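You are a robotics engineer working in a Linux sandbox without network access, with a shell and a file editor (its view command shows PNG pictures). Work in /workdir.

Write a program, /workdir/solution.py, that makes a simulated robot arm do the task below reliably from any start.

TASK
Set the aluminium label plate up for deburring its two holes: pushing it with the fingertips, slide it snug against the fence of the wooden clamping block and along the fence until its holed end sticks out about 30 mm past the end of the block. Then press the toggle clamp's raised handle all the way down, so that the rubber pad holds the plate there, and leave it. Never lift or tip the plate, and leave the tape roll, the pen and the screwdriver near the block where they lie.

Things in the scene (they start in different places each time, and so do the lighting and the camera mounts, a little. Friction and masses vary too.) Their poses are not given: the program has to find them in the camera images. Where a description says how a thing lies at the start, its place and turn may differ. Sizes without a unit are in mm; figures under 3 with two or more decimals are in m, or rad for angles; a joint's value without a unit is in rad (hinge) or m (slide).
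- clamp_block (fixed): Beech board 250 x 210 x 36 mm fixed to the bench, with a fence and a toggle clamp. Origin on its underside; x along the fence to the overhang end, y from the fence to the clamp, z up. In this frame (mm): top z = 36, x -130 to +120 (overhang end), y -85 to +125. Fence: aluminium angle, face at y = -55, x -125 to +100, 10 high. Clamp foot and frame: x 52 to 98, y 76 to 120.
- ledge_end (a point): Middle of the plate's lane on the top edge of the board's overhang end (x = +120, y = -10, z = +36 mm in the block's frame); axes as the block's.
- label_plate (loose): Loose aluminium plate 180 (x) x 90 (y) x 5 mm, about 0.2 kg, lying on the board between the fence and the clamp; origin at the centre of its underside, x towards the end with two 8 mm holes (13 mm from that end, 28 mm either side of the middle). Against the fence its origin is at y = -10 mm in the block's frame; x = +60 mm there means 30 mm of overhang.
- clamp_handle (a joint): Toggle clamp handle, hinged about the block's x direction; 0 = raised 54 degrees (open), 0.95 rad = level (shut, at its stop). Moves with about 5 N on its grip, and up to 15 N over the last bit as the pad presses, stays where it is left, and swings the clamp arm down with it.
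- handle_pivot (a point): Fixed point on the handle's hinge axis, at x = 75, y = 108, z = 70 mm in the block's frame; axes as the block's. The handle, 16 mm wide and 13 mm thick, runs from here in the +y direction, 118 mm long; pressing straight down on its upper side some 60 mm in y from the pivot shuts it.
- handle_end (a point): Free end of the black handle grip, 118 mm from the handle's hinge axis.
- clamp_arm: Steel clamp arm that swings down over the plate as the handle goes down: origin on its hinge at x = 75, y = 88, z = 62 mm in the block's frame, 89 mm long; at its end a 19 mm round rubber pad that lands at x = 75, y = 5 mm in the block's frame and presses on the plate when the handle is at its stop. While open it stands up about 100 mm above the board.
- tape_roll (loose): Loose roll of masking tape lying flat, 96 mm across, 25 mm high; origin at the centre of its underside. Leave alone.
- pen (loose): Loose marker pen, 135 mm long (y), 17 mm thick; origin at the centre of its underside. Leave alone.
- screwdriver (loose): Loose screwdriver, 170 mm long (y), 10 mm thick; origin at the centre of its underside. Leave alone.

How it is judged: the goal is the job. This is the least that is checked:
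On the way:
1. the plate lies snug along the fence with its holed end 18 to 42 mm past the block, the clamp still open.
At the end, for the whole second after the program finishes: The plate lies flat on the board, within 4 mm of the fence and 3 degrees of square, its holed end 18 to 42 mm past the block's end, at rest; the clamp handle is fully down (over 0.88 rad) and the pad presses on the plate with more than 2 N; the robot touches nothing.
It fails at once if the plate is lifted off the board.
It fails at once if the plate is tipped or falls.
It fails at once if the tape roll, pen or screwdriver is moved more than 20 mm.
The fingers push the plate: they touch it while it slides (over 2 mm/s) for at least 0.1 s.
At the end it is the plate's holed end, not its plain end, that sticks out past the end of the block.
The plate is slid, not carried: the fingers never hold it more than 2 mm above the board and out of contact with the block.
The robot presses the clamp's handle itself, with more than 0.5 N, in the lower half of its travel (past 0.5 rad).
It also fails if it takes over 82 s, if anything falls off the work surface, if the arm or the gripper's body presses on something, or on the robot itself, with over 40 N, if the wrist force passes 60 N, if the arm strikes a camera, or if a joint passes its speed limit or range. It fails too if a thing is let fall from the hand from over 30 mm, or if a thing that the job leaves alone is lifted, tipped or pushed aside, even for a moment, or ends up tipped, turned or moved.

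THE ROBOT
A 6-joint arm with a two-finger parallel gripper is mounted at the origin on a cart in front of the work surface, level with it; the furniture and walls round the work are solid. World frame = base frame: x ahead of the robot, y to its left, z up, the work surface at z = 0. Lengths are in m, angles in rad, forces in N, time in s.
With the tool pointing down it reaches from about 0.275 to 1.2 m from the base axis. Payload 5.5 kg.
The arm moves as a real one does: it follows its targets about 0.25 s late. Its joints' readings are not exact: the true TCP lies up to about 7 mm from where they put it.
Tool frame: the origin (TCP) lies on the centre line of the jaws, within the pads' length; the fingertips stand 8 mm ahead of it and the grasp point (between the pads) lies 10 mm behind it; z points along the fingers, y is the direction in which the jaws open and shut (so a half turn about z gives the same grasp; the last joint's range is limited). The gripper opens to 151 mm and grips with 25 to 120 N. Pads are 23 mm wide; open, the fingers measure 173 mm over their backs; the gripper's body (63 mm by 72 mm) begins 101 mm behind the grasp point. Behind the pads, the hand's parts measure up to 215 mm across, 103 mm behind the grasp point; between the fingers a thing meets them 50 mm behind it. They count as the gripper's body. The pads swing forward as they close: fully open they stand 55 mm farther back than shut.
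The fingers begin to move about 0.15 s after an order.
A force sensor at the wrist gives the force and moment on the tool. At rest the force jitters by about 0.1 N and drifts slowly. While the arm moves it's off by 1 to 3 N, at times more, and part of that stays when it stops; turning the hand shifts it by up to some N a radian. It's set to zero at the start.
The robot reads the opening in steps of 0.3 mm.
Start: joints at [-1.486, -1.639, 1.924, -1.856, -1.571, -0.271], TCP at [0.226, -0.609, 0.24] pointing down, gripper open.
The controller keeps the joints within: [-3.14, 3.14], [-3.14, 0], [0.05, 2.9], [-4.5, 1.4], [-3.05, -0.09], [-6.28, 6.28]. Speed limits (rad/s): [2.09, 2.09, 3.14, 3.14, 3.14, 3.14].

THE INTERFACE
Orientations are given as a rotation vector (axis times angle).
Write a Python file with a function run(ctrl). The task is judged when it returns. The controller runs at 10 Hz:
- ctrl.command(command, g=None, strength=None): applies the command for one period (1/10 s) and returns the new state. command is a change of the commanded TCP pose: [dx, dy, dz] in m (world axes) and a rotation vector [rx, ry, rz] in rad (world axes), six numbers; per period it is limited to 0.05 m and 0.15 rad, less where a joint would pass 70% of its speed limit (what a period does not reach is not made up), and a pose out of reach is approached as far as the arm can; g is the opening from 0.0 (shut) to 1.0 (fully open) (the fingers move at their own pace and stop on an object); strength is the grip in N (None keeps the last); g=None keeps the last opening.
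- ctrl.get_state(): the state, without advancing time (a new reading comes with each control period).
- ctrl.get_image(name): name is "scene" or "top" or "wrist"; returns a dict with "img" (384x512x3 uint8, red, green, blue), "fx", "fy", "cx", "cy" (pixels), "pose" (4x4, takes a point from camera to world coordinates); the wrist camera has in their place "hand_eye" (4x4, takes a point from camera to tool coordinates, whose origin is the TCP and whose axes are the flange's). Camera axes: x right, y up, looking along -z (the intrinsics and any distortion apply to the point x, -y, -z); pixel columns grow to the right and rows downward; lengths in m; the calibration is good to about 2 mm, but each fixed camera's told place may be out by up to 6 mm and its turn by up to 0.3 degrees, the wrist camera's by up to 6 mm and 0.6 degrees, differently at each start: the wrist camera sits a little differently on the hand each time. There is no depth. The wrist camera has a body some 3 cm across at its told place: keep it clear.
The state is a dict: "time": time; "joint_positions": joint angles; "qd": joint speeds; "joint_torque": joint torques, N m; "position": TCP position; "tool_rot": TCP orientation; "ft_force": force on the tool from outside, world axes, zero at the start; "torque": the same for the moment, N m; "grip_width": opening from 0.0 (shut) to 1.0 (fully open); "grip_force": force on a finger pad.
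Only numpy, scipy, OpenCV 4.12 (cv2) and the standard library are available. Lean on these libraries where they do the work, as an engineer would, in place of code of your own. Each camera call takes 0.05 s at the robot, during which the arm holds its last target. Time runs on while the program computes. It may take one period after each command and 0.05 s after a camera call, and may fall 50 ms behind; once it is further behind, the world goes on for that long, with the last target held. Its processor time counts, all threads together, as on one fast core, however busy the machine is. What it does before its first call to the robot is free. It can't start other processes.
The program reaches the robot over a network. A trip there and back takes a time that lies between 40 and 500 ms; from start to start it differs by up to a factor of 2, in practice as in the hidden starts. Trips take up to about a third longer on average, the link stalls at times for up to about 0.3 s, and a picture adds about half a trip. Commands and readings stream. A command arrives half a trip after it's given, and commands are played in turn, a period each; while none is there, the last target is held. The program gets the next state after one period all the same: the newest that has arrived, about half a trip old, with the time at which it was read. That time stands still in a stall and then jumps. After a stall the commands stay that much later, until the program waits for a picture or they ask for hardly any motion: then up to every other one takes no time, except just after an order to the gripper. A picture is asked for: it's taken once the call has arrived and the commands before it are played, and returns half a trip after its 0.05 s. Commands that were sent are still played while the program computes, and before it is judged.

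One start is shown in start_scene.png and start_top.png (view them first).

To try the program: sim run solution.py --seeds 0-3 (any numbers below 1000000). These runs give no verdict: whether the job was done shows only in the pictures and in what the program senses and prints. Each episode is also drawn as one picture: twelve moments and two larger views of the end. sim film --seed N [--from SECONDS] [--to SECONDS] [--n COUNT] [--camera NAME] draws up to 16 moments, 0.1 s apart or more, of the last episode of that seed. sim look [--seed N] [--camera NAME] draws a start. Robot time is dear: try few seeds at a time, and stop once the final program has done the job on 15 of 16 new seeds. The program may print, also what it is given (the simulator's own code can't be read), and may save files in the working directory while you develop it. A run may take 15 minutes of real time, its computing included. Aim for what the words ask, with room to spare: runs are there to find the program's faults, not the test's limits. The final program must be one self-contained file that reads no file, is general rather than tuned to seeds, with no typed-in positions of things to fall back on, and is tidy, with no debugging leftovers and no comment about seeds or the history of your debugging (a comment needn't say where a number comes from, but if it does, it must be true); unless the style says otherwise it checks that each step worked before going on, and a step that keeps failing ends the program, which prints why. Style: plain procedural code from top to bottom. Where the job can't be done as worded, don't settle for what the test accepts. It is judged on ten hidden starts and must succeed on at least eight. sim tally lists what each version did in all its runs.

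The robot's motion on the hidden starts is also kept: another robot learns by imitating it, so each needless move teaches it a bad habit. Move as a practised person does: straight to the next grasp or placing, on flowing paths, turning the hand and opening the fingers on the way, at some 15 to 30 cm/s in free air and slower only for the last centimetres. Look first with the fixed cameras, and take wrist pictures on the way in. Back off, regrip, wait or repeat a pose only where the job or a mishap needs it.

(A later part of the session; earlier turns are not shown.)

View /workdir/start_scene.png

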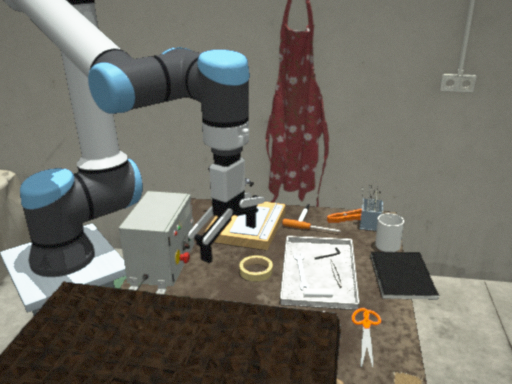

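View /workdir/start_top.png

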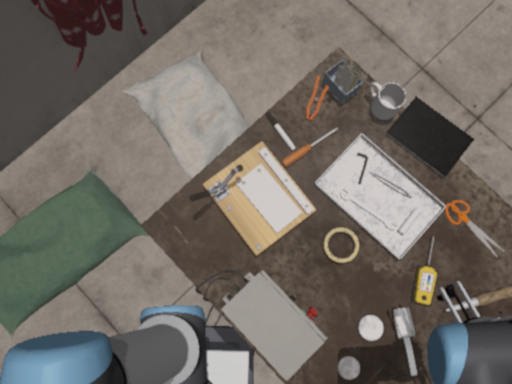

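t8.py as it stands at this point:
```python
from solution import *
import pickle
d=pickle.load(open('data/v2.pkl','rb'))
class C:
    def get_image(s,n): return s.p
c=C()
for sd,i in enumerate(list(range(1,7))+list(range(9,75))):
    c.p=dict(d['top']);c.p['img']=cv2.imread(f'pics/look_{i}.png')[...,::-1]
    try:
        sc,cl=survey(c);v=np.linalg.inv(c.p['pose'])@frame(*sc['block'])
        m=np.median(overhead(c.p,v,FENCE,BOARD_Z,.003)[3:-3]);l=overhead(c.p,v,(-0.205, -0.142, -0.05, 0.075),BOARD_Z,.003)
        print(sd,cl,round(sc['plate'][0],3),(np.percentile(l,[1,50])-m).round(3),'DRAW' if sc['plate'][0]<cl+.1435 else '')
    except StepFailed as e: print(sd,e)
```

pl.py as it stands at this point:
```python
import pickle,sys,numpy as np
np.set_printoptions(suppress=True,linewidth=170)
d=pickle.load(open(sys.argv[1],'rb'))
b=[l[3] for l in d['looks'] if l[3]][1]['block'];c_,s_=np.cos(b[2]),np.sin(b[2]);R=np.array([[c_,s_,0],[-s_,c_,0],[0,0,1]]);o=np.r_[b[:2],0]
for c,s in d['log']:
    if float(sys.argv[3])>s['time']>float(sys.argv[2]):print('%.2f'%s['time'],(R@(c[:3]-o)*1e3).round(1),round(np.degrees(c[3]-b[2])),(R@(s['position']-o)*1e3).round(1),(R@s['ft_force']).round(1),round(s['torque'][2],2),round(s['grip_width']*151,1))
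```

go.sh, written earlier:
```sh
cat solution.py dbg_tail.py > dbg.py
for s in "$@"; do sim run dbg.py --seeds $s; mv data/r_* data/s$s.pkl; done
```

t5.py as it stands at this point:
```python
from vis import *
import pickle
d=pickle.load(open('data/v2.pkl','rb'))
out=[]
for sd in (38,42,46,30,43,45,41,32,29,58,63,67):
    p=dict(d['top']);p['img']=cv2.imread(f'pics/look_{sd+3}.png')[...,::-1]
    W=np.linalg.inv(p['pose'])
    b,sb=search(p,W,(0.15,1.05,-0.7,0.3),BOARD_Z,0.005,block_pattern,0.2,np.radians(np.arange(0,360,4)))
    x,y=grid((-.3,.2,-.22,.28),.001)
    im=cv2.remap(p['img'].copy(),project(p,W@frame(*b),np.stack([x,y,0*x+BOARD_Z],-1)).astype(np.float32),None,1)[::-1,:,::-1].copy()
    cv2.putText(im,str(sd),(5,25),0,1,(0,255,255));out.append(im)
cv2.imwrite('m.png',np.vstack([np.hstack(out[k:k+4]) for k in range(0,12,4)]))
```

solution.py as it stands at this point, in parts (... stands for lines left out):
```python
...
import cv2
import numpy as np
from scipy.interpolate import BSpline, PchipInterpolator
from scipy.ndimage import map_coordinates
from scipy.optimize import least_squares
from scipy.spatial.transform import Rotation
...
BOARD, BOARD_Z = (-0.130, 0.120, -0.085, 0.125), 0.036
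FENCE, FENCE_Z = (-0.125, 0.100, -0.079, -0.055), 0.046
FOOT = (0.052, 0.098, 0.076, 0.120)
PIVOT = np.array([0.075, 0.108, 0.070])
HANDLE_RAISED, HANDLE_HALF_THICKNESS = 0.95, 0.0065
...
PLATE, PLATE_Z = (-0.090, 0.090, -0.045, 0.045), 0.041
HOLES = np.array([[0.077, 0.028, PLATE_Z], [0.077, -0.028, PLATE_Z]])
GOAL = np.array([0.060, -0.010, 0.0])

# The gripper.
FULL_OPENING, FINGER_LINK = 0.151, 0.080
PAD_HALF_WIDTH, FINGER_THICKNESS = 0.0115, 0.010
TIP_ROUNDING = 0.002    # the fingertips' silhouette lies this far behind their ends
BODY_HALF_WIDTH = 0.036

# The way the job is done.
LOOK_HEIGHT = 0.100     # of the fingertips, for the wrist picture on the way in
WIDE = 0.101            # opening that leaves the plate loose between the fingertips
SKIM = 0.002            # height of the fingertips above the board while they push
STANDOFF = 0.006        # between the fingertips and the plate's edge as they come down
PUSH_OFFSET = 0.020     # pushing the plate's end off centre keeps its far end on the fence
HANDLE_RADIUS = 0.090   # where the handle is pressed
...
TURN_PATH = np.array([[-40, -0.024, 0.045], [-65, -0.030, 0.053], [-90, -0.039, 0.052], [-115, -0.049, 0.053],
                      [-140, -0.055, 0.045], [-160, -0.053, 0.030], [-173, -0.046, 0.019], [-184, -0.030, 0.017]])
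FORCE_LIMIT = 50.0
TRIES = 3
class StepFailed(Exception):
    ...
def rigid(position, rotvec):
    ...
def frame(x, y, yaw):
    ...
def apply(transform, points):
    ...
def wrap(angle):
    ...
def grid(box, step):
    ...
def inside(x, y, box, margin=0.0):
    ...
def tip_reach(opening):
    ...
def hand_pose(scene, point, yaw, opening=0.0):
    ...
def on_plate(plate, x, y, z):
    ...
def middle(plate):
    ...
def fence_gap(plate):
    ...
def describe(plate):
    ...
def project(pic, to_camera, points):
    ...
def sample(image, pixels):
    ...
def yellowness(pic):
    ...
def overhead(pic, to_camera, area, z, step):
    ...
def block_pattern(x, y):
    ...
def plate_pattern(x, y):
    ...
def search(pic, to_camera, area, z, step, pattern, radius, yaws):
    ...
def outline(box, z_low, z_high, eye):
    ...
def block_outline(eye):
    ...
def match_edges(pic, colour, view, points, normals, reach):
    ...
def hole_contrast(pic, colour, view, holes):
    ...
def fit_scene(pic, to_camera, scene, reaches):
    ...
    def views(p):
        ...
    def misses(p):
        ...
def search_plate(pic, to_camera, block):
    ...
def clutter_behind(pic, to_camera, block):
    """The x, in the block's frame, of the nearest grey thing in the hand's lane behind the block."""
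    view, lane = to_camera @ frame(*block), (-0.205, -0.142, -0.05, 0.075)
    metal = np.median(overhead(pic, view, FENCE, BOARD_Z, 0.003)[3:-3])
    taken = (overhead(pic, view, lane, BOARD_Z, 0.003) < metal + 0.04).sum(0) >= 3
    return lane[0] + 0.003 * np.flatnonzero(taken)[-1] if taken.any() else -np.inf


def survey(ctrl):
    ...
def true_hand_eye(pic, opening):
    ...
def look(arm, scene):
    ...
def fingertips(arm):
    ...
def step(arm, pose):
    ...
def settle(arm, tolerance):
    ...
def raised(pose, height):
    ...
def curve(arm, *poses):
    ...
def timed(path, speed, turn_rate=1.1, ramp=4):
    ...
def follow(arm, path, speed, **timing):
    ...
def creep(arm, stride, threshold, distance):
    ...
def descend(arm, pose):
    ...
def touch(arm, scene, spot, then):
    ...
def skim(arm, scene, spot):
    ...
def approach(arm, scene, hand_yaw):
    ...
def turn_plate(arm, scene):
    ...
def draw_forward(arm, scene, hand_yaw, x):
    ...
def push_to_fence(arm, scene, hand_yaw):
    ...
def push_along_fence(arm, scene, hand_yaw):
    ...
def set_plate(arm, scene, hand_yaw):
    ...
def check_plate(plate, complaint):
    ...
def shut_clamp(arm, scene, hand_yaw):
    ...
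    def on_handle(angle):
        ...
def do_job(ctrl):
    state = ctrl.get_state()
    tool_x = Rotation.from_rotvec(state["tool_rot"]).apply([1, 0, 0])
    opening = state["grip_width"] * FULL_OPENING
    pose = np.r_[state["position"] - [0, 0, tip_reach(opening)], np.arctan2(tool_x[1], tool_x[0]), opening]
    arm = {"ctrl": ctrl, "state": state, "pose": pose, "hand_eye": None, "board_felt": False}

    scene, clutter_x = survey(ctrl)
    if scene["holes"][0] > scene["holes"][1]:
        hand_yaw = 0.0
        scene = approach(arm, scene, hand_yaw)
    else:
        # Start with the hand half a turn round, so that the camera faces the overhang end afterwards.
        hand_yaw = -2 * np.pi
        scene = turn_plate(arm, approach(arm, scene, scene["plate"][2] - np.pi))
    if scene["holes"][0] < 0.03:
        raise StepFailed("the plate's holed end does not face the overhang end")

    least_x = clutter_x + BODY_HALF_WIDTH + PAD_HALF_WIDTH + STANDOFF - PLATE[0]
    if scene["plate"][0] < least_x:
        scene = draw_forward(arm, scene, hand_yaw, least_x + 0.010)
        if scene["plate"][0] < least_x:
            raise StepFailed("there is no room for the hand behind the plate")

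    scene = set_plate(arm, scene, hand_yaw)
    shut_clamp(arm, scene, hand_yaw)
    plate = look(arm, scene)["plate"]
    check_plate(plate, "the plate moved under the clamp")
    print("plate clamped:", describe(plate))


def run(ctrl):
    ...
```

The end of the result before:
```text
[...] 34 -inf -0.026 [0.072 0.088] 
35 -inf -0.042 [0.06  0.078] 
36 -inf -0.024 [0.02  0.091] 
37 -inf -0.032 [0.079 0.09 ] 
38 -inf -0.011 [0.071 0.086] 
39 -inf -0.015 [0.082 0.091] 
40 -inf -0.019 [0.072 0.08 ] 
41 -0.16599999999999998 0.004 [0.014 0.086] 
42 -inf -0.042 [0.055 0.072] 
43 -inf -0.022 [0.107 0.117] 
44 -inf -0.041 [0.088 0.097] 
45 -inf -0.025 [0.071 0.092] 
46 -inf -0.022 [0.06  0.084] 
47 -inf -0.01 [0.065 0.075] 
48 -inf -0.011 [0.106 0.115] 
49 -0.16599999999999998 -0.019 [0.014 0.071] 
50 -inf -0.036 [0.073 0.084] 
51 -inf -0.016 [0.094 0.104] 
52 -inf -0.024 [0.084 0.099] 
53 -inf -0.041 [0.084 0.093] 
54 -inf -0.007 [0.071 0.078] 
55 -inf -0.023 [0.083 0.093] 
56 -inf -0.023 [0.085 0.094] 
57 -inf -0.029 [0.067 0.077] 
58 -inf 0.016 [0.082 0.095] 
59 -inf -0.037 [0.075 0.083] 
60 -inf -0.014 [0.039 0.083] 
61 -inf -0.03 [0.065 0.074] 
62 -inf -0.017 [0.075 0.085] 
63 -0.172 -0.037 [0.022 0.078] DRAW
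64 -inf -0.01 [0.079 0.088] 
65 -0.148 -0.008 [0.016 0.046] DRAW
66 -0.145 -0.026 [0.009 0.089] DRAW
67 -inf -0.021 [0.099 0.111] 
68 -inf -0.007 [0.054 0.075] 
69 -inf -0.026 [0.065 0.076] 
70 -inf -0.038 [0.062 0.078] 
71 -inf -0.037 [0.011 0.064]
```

```bash
cd /workdir; sed -i 's/for sd in (.*):/for sd in (2,11,13,14,20,22,24,65,66,36,71,49):/; s/pics\/look_{sd+3}/pics\/look_{sd+3 if sd>5 else sd+1}/' t5.py; python3 t5.py
```

View /workdir/m.png

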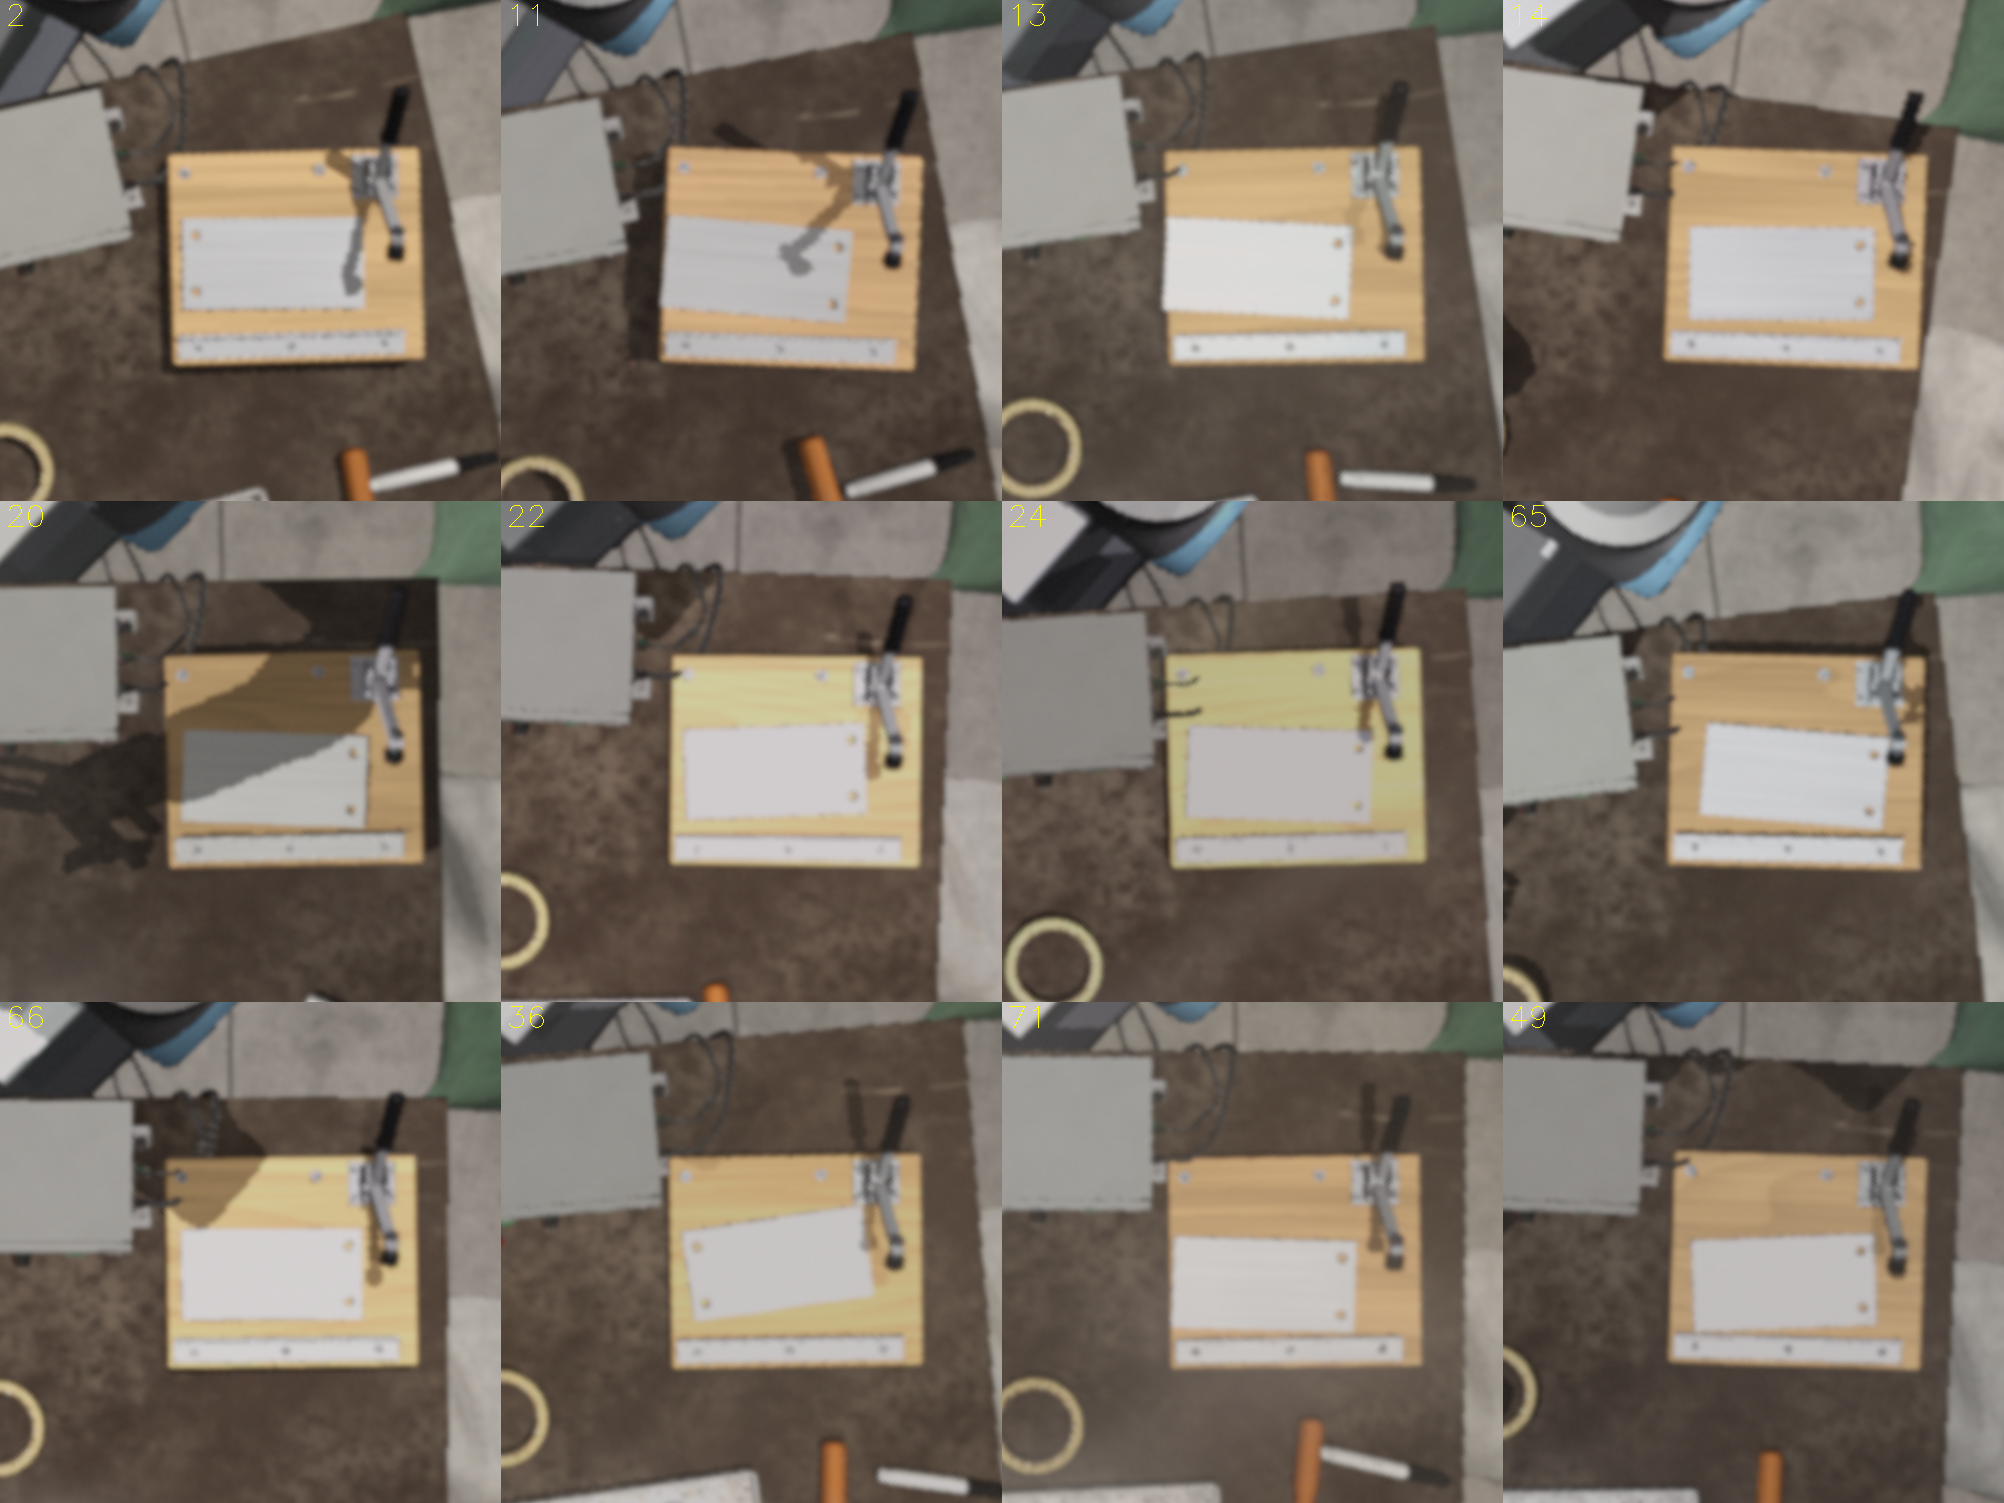

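```bash
cd /workdir; sed -i 's/(-0.205, -0.142, -0.05, 0.075)/(-0.205, -0.142, -0.048, 0.060)/; s/metal + 0.04).sum(0) >= 3/metal + 0.04).sum(0) >= 2/; s/^BODY_HALF_WIDTH = 0.036/BODY_ROOM = 0.040       # half the width of the body, and a margin/; s/clutter_x + BODY_HALF_WIDTH/clutter_x + BODY_ROOM/' solution.py; python3 t8.py | grep -v inf; bash go.sh 24 32 36
```

```text
2 -0.16899999999999998 -0.029 [0.021 0.093] DRAW
11 -0.15999999999999998 -0.043 [0.01  0.081] DRAW
13 -0.142 -0.043 [0.015 0.067] DRAW
14 -0.178 -0.02 [0.022 0.097] 
15 -0.178 -0.023 [0.013 0.077] 
20 -0.181 -0.026 [0.007 0.068] 
22 -0.172 -0.026 [0.011 0.096] 
24 -0.142 -0.023 [0.012 0.069] DRAW
28 -0.142 -0.044 [0.054 0.066] DRAW
32 -0.142 0.014 [0.01  0.018] 
41 -0.16599999999999998 0.004 [0.014 0.086] 
63 -0.172 -0.037 [0.022 0.078] DRAW
65 -0.145 -0.008 [0.016 0.046] DRAW
66 -0.145 -0.026 [0.009 0.089] DRAW
seed 24: ran (21.38 s, 0.22 s of it while the program computed)
  peaks (forces smoothed over 0.04 s; joint_speed as a share of its limit): {'wrist_N': 29.08, 'joint_speed': 0.27}
  printed:
    t 0 (array([ 0.4721, -0.0942,  0.7523]), array([-0.022 ,  0.0044, -0.0546]), np.float64(0.0069), array([0.0641, 0.0002], dtype=float32))
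    he [-4.4975  5.0014 -3.0682]
    t 3.3 (array([ 0.4817, -0.1042,  0.7536]), array([-0.0227,  0.0051, -0.0588]), np.float64(0.0038), array([ 0.1823, -0.0001], dtype=float32))
    creep 5.1 6.2 contact-start [ 0.2 -0.2 -2.2] [-2.4  0.7  7.8]
    t 8.6 (array([ 0.4812, -0.1032,  0.7525]), array([ 0.0146,  0.0041, -0.056 ]), np.float64(0.0049), array([0.1609, 0.    ], dtype=float32))
    creep 10.8 11.5 contact-start [ 1.  -1.  -0.1] [-2.4  2.9  3.4]
    t 11.6 (array([ 0.4818, -0.1043,  0.753 ]), array([ 0.0176, -0.0098, -0.0012]), np.float64(0.0042), array([0.1699, 0.    ], dtype=float32))
    t 14.4 (array([ 0.4824, -0.1041,  0.7544]), array([ 0.0588, -0.0095, -0.0012]), np.float64(0.0038), array([0.    , 0.0004], dtype=float32))
    creep 18.0 19.0 contact-start [-1.   0.3 -1.7] [ 9.6 -1.3 23.9]
    t 19.9 (array([ 0.4821, -0.1037,  0.7537]), array([ 0.0616, -0.0102, -0.0009]), np.float64(0.0042), array([0.0447, 0.0006], dtype=float32))
    plate clamped: overhang 31.6 mm, gap to the fence -0.1 mm, -0.1 degrees off square
seed 24 drawn, picture: /workdir/pics/film_8_24.png
1 run
seed 32: stopped at 8.64 s: the force at the wrist passed 60 N (8.64 s, 0.19 s of it while the program computed)
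  peaks (forces smoothed over 0.04 s; joint_speed as a share of its limit): {'wrist_N': 60.14, 'joint_speed': 0.37}
  printed:
    t 0 (array([ 0.4812, -0.0896,  0.6771]), array([ 0.014 ,  0.0126, -0.0239]), np.float64(0.0085), array([0.0034, 0.0663], dtype=float32))
    he [-0.3733  1.1802  1.6659]
    t 3.4 (array([ 0.4846, -0.1028,  0.6664]), array([ 0.0143,  0.0134, -0.0225]), np.float64(0.0033), array([0.    , 0.1616], dtype=float32))
    creep 4.8 5.8 contact-start [ 0.  -0.  -1.7] [-3.1  1.3  5.9]
seed 32 drawn, picture: /workdir/pics/film_9_32.png
1 run
seed 36: ran (26.98 s, 0.41 s of it while the program computed)
  peaks (forces smoothed over 0.04 s; joint_speed as a share of its limit): {'wrist_N': 33.75, 'joint_speed': 0.34}
  printed:
    t 0 (array([ 0.5152, -0.1602,  0.7114]), array([-0.0236,  0.0185,  0.1332]), np.float64(0.0078), array([0.0001, 0.07  ], dtype=float32))
    he [-0.9207 -1.955  -3.4682]
    t 3.2 (array([ 0.5239, -0.1607,  0.7109]), array([-0.0236,  0.0192,  0.1295]), np.float64(0.0036), array([0.0001, 0.195 ], dtype=float32))
    creep 4.5 5.5 contact-start [ 0.1 -0.  -1.9] [-3.9  2.6  7.6]
    t 12.6 (array([ 0.5239, -0.1595,  0.7122]), array([-0.0301,  0.0167, -0.0392]), np.float64(0.0052), array([0.175 , 0.0007], dtype=float32))
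    creep 15.1 15.6 contact-start [ 0.4 -0.5 -0.1] [-2.1  2.1  1.5]
    t 15.7 (array([ 0.5241, -0.16  ,  0.7099]), array([-0.0286, -0.0098, -0.001 ]), np.float64(0.0045), array([0.1791, 0.0009], dtype=float32))
    t 19.6 (array([ 0.5246, -0.1601,  0.7111]), array([ 0.0594, -0.0094, -0.0018]), np.float64(0.0039), array([ 0.    , -0.0003], dtype=float32))
    creep 23.4 24.5 contact-start [-0.9  0.3 -1.7] [ 9.  -2.1 25.4]
    t 25.4 (array([ 0.5246, -0.1594,  0.7104]), array([ 0.0614, -0.0102, -0.0035]), np.float64(0.0044), array([0.064 , 0.0007], dtype=float32))
    plate clamped: overhang 31.4 mm, gap to the fence 0.1 mm, -0.2 degrees off square
seed 36 drawn, picture: /workdir/pics/film_10_36.png
1 run
```

```bash
cd /workdir; python3 pl.py data/s32.pkl 5.5 99; python3 pl.py data/s36.pkl 5.3 12 | cut -c1-110; python3 pl.py data/s24.pkl 5.8 8.6; python3 pl.py data/s36.pkl 23 25;sim film --seed 32 --from 7.6 --to 8.7 --n 6 --camera wrist
```

View /workdir/pics/film_9_32.png

```text
5.55 [-5.  13.9 39.7] -181 [-5.  13.9 30.6] [-0.4  0.2  0. ] 0.0 101.1
5.64 [-5.  13.9 39.4] -181 [-5.  13.9 30.3] [-0.3  0.   0.2] 0.01 101.1
5.75 [-5.  13.9 39.1] -181 [-5.  13.8 30.1] [-1.6  2.9  5.9] -0.07 101.1
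5.84 [-5.  13.9 42. ] -181 [-5.  13.7 30. ] [-3.3  7.7 14.4] -0.18 101.1
5.95 [-5.  13.9 42. ] -181 [-5.  13.7 30. ] [-2.4  5.4  8.1] -0.11 101.1
6.05 [-5.  13.9 42. ] -181 [-5.  13.8 30.6] [-0.3  0.3 -0. ] -0.0 101.1
6.14 [-5.  13.9 42. ] -181 [-5.  13.8 31.2] [-0.2 -0.2  0.3] 0.01 101.1
6.25 [-5.  13.9 42. ] -182 [-5.  13.8 31.7] [-0.3 -0.1 -0.1] -0.0 101.1
6.35 [-5.  13.9 42. ] -185 [-5.  13.8 31.9] [0. 0. 0.] 0.01 101.1
6.45 [-5.  13.9 42. ] -188 [-5.  13.9 32. ] [-0.7  0.5 -0.3] 0.0 101.1
6.55 [-5.  13.9 42. ] -193 [-5.  13.8 32. ] [-0.7  0.6  0.5] -0.0 101.1
6.65 [-5.  13.9 42. ] -197 [-5.  13.8 32.1] [-0.1  0.5  0.5] 0.0 101.1
6.72 [-8.4 17.3 42. ] -201 [-5.  13.9 32.1] [-0.1  1.1  0.6] 0.01 101.1
6.72 [-12.5  21.6  42. ] -204 [-5.  13.9 32.1] [-0.1  1.1  0.6] 0.01 101.1
6.95 [-16.6  26.   42. ] -207 [-6.5 15.3 32.1] [-0.7 -0.8  0.1] 0.02 101.1
7.05 [-20.6  30.4  42. ] -210 [-7.4 16.3 32.1] [ 0.1  0.5 -0.4] 0.0 101.1
7.15 [-24.5  34.9  42. ] -214 [-9.  17.9 32.1] [ 0.3 -0.5 -1.1] 0.03 101.1
7.25 [-28.3  39.5  42. ] -218 [-11.7  20.7  32.2] [ 0.3 -0.8 -0.4] 0.02 101.1
7.35 [-31.9  44.3  42. ] -222 [-15.   24.3  32.2] [0.  0.4 0.7] 0.02 101.1
7.44 [-34.9  48.8  42. ] -227 [-18.4  27.9  32.2] [-0.8 -0.2  0.3] 0.02 101.1
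7.55 [-37.2  53.   42. ] -231 [-22.5  32.6  32.2] [-0.6 -0.7 -0.6] 0.01 101.1
7.65 [-38.6  56.6  42. ] -236 [-26.2  37.1  32.2] [-0.2 -0.3 -1.9] 0.02 101.1
7.75 [-39.1  59.8  42. ] -240 [-29.7  41.7  32.2] [ 0.8 -0.8 -0.2] 0.01 101.1
7.84 [-39.2  62.9  42. ] -245 [-32.6  45.7  32.2] [ 0.2 -0.   0.5] 0.03 101.1
7.94 [-39.   65.7  42. ] -249 [-35.1  50.   32.2] [ 1.8 -0.2  0.4] 0.02 101.1
8.05 [-38.6  68.1  42. ] -254 [-37.   54.2  32.1] [0.6 1.6 0.8] 0.13 101.1
8.15 [-38.3  69.8  42. ] -258 [-37.9  58.1  32. ] [1.5 8.  4.4] 0.75 101.1
8.25 [-38.1  70.7  42. ] -263 [-38.3  61.9  31.8] [ 3.5 17.  11.9] 1.59 101.1
8.31 [-38.2  71.1  42. ] -268 [-38.2  64.1  31.6] [ 5.3 22.2 17.5] 2.07 101.1
8.31 [-38.3  71.3  42. ] -272 [-38.2  64.1  31.6] [ 5.3 22.2 17.5] 2.07 101.1
8.55 [-38.5  71.4  42. ] -277 [-37.2  71.2  31.2] [10.4 45.7 37.1] 3.25 101.1
5.52 [-23.6  19.2  39.4] -173 [-23.5  19.1  30.2] [-1.2  4.5  7.6] -0.03 101.1
5.62 [-23.6  19.2  42.2] -173 [-23.5  19.   30.2] [-2.1  7.8 13. ] -0.06 101.1
5.72 [-23.6  19.2  42.2] -173 [-23.6  19.1  30.3] [-0.7  3.   3.1] -0.03 101.1
5.81 [-23.6  19.2  42.2] -173 [-23.5  19.2  30.8] [ 0.   0.6 -0.5] 0.0 101.1
5.92 [-23.6  19.2  42.2] -173 [-23.5  19.2  31.5] [-0.1  0.5 -0.5] -0.0 101.1
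6.02 [-23.6  19.2  42.2] -174 [-23.6  19.1  31.9] [ 0.1  0.6 -0.5] 0.01 101.1
6.12 [-23.6  19.2  42.2] -176 [-23.5  19.1  32.1] [-0.   0.4 -0.2] 0.0 101.1
6.22 [-23.6  19.2  42.2] -179 [-23.6  19.1  32.2] [ 0.2  0.5 -0.1] 0.0 101.1
6.32 [-23.6  19.2  42.2] -184 [-23.6  19.2  32.2] [0.7 0.8 0.3] 0.0 101.1
6.42 [-23.6  19.2  42.2] -189 [-23.6  19.2  32.2] [-0.7  0.6  0.4] 0.01 101.1
6.52 [-23.6  21.7  42.2] -193 [-23.6  19.1  32.2] [ 0.5  0.8 -0. ] 0.01 101.1
6.62 [-23.6  24.7  42.2] -198 [-23.6  19.4  32.2] [-0.3  0.1 -0.1] 0.0 101.1
6.71 [-23.6  27.6  42.2] -202 [-23.5  20.5  32.2] [-1.   0.3  0.7] -0.0 101.1
6.81 [-23.6  30.3  42.2] -207 [-23.5  22.5  32.3] [-0.4 -0.   0.1] 0.05 101.1
6.92 [-23.6  32.9  42.2] -211 [-23.6  25.1  32.2] [-0.9 -0.2 -0.2] 0.03 101.1
7.02 [-23.7  35.4  42.2] -216 [-23.6  27.7  32.2] [-0.7  1.8 -0.9] 0.03 101.1
7.12 [-23.7  37.7  42.2] -221 [-23.6  30.3  32.2] [-0.5 -0.4 -0. ] 0.03 101.1
7.22 [-23.8  39.9  42.2] -225 [-23.6  32.9  32.2] [-0.   0.5 -0.6] 0.03 101.1
7.32 [-23.9  42.   42.2] -230 [-23.7  35.3  32.2] [-0.2  0.1 -0.2] 0.02 101.1
7.42 [-24.   44.   42.2] -234 [-23.7  37.6  32.2] [ 0.6 -0.5 -0. ] 0.03 101.1
7.52 [-24.1  45.8  42.2] -239 [-23.8  39.8  32.2] [ 0.1 -0.6 -0.9] 0.03 101.1
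7.62 [-24.7  47.8  42.2] -243 [-23.9  41.9  32.2] [-0.   0.5 -0.5] 0.03 101.1
7.72 [-25.8  49.7  42.2] -248 [-24.1  43.9  32.2] [-0.1  0.3  0.4] 0.03 101.1
7.82 [-27.1  51.3  42.2] -253 [-24.5  45.8  32.2] [0.4 0.4 0.3] 0.03 101.1
7.91 [-28.6  52.5  42.2] -257 [-25.1  47.6  32.2] [-0.1  0.2 -0.5] 0.02 101.1
8.02 [-30.   53.   42.2] -262 [-26.2  49.5  32.3] [-0.5  0.5 -1.1] 0.02 101.1
8.12 [-31.4  52.9  42.2] -266 [-27.4  50.9  32.3] [ 1.3 -0.6  0.2] 0.03 101.1
8.21 [-32.9  52.7  42.2] -271 [-28.6  51.8  32.2] [ 0.3  0.1 -0.3] 0.02 101.1
8.32 [-34.6  52.4  42.2] -275 [-30.   52.4  32.2] [ 0.6 -0.2 -0.2] 0.04 101.1
8.42 [-36.4  52.2  42.2] -280 [-31.5  52.5  32.3] [ 0.3 -1.5 -0.1] 0.02 101.1
8.52 [-38.1  52.   42.2] -285 [-33.   52.5  32.3] [ 0.7  0.5 -0. ] 0.03 101.1
8.62 [-39.9  52.   42.2] -289 [-34.6  52.3  32.2] [1.  0.8 0.7] 0.02 101.1
8.72 [-41.8  52.2  42.2] -294 [-36.3  52.2  32.2] [ 0.2  0.1 -0.5] 0.03 101.1
8.81 [-43.8  52.4  42.2] -298 [-37.9  52.1  32.2] [0.9 0.7 1.3] 0.02 101.1
8.91 [-45.7  52.7  42.2] -303 [-39.7  52.1  32.3] [ 0.7 -0.7 -0. ] 0.03 101.1
9.01 [-47.5  52.9  42.2] -307 [-41.6  52.2  32.3] [ 1.2  0.5 -0.6] 0.03 101.1
9.12 [-49.   53.   42.2] -312 [-43.6  52.4  32.3] [0.6 1.3 0.5] 0.03 101.1
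9.22 [-50.5  52.6  42.2] -317 [-45.5  52.6  32.2] [-0.1  0.1  0.7] 0.02 101.1
9.32 [-52.   51.5  42.2] -321 [-47.2  52.7  32.2] [-0.3  0.8 -0.1] 0.03 101.1
9.41 [-53.3  49.9  42.2] -326 [-48.7  52.6  32.2] [-0.2  0.5  0.4] 0.03 101.1
9.51 [-54.3  48.   42.2] -330 [-50.2  52.1  32.2] [ 0.6  1.7 -0.7] 0.04 101.1
9.62 [-54.9  45.9  42.2] -335 [-51.7  51.   32.2] [ 0.8  0.3 -0.2] 0.03 101.1
9.71 [-55.   43.7  42.2] -339 [-52.9  49.7  32.2] [ 0.  -0.   0.1] 0.03 101.1
9.82 [-54.7  40.6  42.2] -344 [-53.9  47.8  32.2] [0.3 1.1 0.2] 0.03 101.1
9.91 [-54.3  37.   42.2] -349 [-54.4  46.1  32.2] [-0.9  0.8 -1.1] 0.02 101.1
10.02 [-53.6  33.1  42.2] -353 [-54.6  44.2  32.2] [-0.6  0.9 -0.5] 0.02 101.1
10.12 [-52.8  29.3  42.2] -358 [-54.6  41.7  32.2] [ 0.4  0.3 -0.3] 0.02 101.1
10.22 [-51.1  24.8  42.2] -362 [-54.3  38.7  32.2] [-0.1  0.3 -0.7] 0.02 101.1
10.32 [-48.3  20.7  42.2] -367 [-53.8  35.3  32.2] [0.5 1.3 0.4] 0.02 101.1
10.42 [-44.6  18.6  42.2] -371 [-52.9  31.5  32.2] [0.1 0.6 0.3] 0.02 101.1
10.52 [-39.   17.5  42.2] -376 [-51.5  27.5  32.2] [ 0.1  1.3 -0.2] 0.02 101.1
10.61 [-34.5  17.1  42.2] -378 [-49.4  24.1  32.2] [-0.2  0.2 -0.1] 0.02 101.1
10.72 [-31.5  17.   42.2] -380 [-45.8  21.1  32.2] [-0.   0.8  0.5] 0.01 101.1
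10.81 [-30.   17.   42.2] -381 [-42.1  19.3  32.3] [0.2 0.7 0.2] 0.02 101.1
10.92 [-30.   17.   42.2] -380 [-37.7  18.1  32.3] [ 0.1  0.5 -0.9] 0.02 101.1
11.02 [-30.   17.   42.3] -379 [-34.5  17.5  32.2] [-1.   0.6  0.4] 0.02 101.1
11.12 [-30.   17.   42.6] -377 [-32.3  17.3  32.2] [-0.2  0.6  0.7] 0.01 101.1
11.22 [-30.   17.   43.9] -374 [-31.2  17.1  32.2] [-0.1  0.8  0.2] 0.01 101.1
11.32 [-30.   17.   52.2] -372 [-30.6  17.1  32.4] [-0.1  0.5 -0.2] -0.0 101.1
11.42 [-30.   17.   66.2] -372 [-30.3  17.1  32.8] [-0.7  0.7 -0.2] 0.0 101.1
11.52 [-30.   21.6  75.4] -371 [-30.2  17.2  35.3] [ 0.8 -0.2 -1.4] -0.0 101.1
11.62 [-30.   27.8  77.8] -369 [-30.1  17.2  41.5] [ 2.  -1.1 -0.9] -0.01 101.1
11.72 [-30.  34.  79.] -368 [-30.  18.  51.] [ 1.4 -0.5 -1. ] -0.0 98.3
11.82 [-30.   40.2  79.5] -366 [-30.   20.7  61. ] [1.1 0.9 0.7] -0.0 88.3
11.92 [-30.   46.4  79.7] -364 [-29.9  25.1  69.3] [0.9 0.5 0.8] -0.0 74.3
11.95 [-30.   52.7  79.6] -363 [-29.9  26.9  71.5] [-0.2  0.9 -0.2] -0.01 69.3
5.88 [-22.7   5.1  44.9] 0 [-22.7   5.1  53.8] [ 0.1  0.3 -0.1] -0.01 0.0
5.99 [-22.7   5.1  44.6] 0 [-22.7   5.1  53.5] [-0.4  0.  -0.1] -0.0 0.0
6.08 [-22.7   5.1  44.3] 0 [-22.6   5.1  53.2] [-0.5  0.3  2.2] 0.0 -0.0
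6.18 [-22.7   5.1  44. ] 0 [-22.6   4.9  53.1] [-1.3  2.1  7.8] 0.01 0.0
6.28 [-22.7   5.1  44.5] 0 [-22.5   4.6  53.1] [-1.2  2.9 12.4] -0.0 0.0
6.39 [-21.5   5.1  44.5] 0 [-22.5   4.4  53.1] [-1.3  3.2 13.5] 0.01 0.0
6.49 [-19.1   5.1  44.5] 0 [-22.4   4.4  53.1] [-3.   2.1 11.9] 0.01 0.0
6.58 [-15.5   5.1  44.5] 0 [-21.8   4.4  53.1] [-2.7 -0.   9. ] 0.01 0.0
6.68 [-10.7   5.1  44.5] 0 [-20.3   4.4  53.1] [-2.9  0.2  8.4] 0.01 0.0
6.79 [-6.   5.1 44.5] 0 [-17.5   4.3  53.2] [-3.2  0.1  7.7] 0.01 0.0
6.88 [-1.2  5.1 44.5] 0 [-14.2   4.4  53.1] [-2.7 -0.9  7.7] 0.02 0.0
6.99 [ 3.6  5.1 44.5] 0 [-9.7  4.3 53.1] [-2.6  0.2  8.5] 0.01 0.0
7.09 [ 8.3  5.1 44.5] 0 [-5.2  4.3 53.2] [-2.1  0.2  8.8] 0.01 0.0
7.18 [11.9  5.1 44.5] 0 [-0.9  4.3 53.2] [-2.5 -0.9  8.5] 0.01 0.0
7.28 [14.3  5.1 44.5] 0 [ 3.6  4.3 53.2] [-2.7  0.2  8.5] 0.0 0.0
7.39 [15.5  5.1 44.5] 0 [ 8.   4.3 53.2] [-2.6 -0.2  8.7] 0.0 0.0
7.49 [15.5  5.1 44.5] 0 [11.1  4.3 53.2] [-3.1 -0.   8.5] 0.0 0.0
7.59 [15.5  5.1 44.5] 0 [13.2  4.3 53.2] [-2.9  0.1  9.4] 0.01 0.0
7.69 [15.5  5.4 48.7] 0 [14.4  4.3 53.2] [-2.7 -0.1  8.8] 0.01 0.0
7.78 [15.6  7.4 56.9] 0 [14.9  4.8 53.4] [-0.1  0.4 -0.7] -0.01 0.0
7.88 [16.1 14.8 66.9] 0 [15.2  5.6 55.4] [-0.4 -0.7 -0.2] -0.0 0.0
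7.98 [16.7 25.6 73.5] 0 [15.5  7.2 60.4] [-0.3  0.1 -0.2] -0.0 0.0
8.08 [17.4 37.6 77.2] 0 [15.9 11.4 67.4] [ 0.3 -1.1 -0.2] 0.0 0.0
8.18 [17.9 45.9 78.6] 0 [16.4 18.7 74.2] [-0.2 -0.9  0.2] 0.01 0.0
8.29 [18.1 50.1 79.1] 0 [17.  28.5 80. ] [-0.9  0.1  0.1] 0.0 0.0
8.38 [18.1 50.1 79.1] 0 [17.5 36.3 83.2] [-0.6  0.3 -0.6] -0.01 -0.0
8.48 [18.1 50.1 79.1] 0 [17.8 42.7 85.2] [-0.   0.9  0.1] 0.0 0.0
8.58 [18.1 50.1 79.1] 0 [18.  46.4 86.2] [-0.2  0.1 -0.1] 0.01 0.0
23.07 [ 75.9 187.8  82.5] -360 [ 76.3 184.9 103.4] [1.8 2.5 2.8] -0.04 0.0
23.17 [ 75.9 187.8  82.5] -360 [ 76.3 186.1  98. ] [1.9 0.6 2.2] -0.04 0.0
23.27 [ 75.9 187.8  82.5] -360 [ 76.3 186.8  94.6] [ 3.1 -0.3  2.6] -0.03 -0.0
23.37 [ 75.9 187.8  82.5] -360 [ 76.3 187.1  92.7] [ 3.  -0.5  2.7] -0.03 -0.0
23.47 [ 75.6 188.3  81.9] -360 [ 76.3 187.2  91.8] [ 3.  -1.1  3. ] -0.03 -0.0
23.57 [ 75.3 188.8  81.3] -360 [ 76.3 187.3  91.4] [ 3.  -1.4  3.1] -0.03 -0.0
23.67 [ 75.  189.4  80.7] -360 [ 76.3 187.4  91.1] [ 3.5 -1.9  3.1] -0.03 -0.0
23.77 [ 74.7 189.9  80.1] -360 [ 76.1 187.6  90.6] [ 3.  -2.2  3. ] -0.03 -0.0
23.86 [ 74.4 190.4  79.5] -360 [ 75.8 187.9  90.2] [ 2.4 -2.4  2.9] -0.02 -0.0
23.97 [ 74.1 190.9  78.9] -360 [ 75.7 188.2  89.8] [ 3.3 -3.5  6.2] -0.03 -0.0
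24.07 [ 73.8 191.4  78.3] -360 [ 75.7 188.3  89.6] [ 3.7 -4.1 10. ] -0.04 -0.0
24.16 [ 73.4 191.9  77.7] -360 [ 75.6 188.4  89.4] [ 4.1 -5.  13.5] -0.03 0.0
24.27 [ 73.1 192.4  77.1] -360 [ 75.5 188.5  89.2] [ 4.7 -5.7 17.7] -0.03 0.0
24.36 [ 72.8 193.   76.5] -360 [ 75.5 188.6  89. ] [ 4.9 -6.6 21.3] -0.03 0.0
24.47 [ 72.5 193.5  75.9] -360 [ 75.4 188.6  88.8] [ 5.4 -7.5 25.4] -0.03 0.0
24.56 [ 72.5 193.5  82.1] -360 [ 75.4 188.7  88.6] [ 5.9 -8.1 29.1] -0.02 0.0
24.67 [ 72.5 193.5  94.6] -360 [ 75.3 188.8  88.5] [ 6.9 -9.5 31.9] -0.03 0.0
24.76 [ 72.5 193.5 107.1] -360 [ 75.  189.4  89. ] [  7.7 -11.9  13.1] -0.04 0.0
24.87 [ 72.5 193.5 119.6] -360 [ 73.  192.6  91.2] [ 0.1  0.9 -1.9] -0.0 -0.0
24.96 [ 72.5 193.5 125.9] -360 [ 72.6 193.3  97.9] [ 0.7  0.6 -0.3] 0.0 0.0
picture: /workdir/pics/part_2_32.png
```

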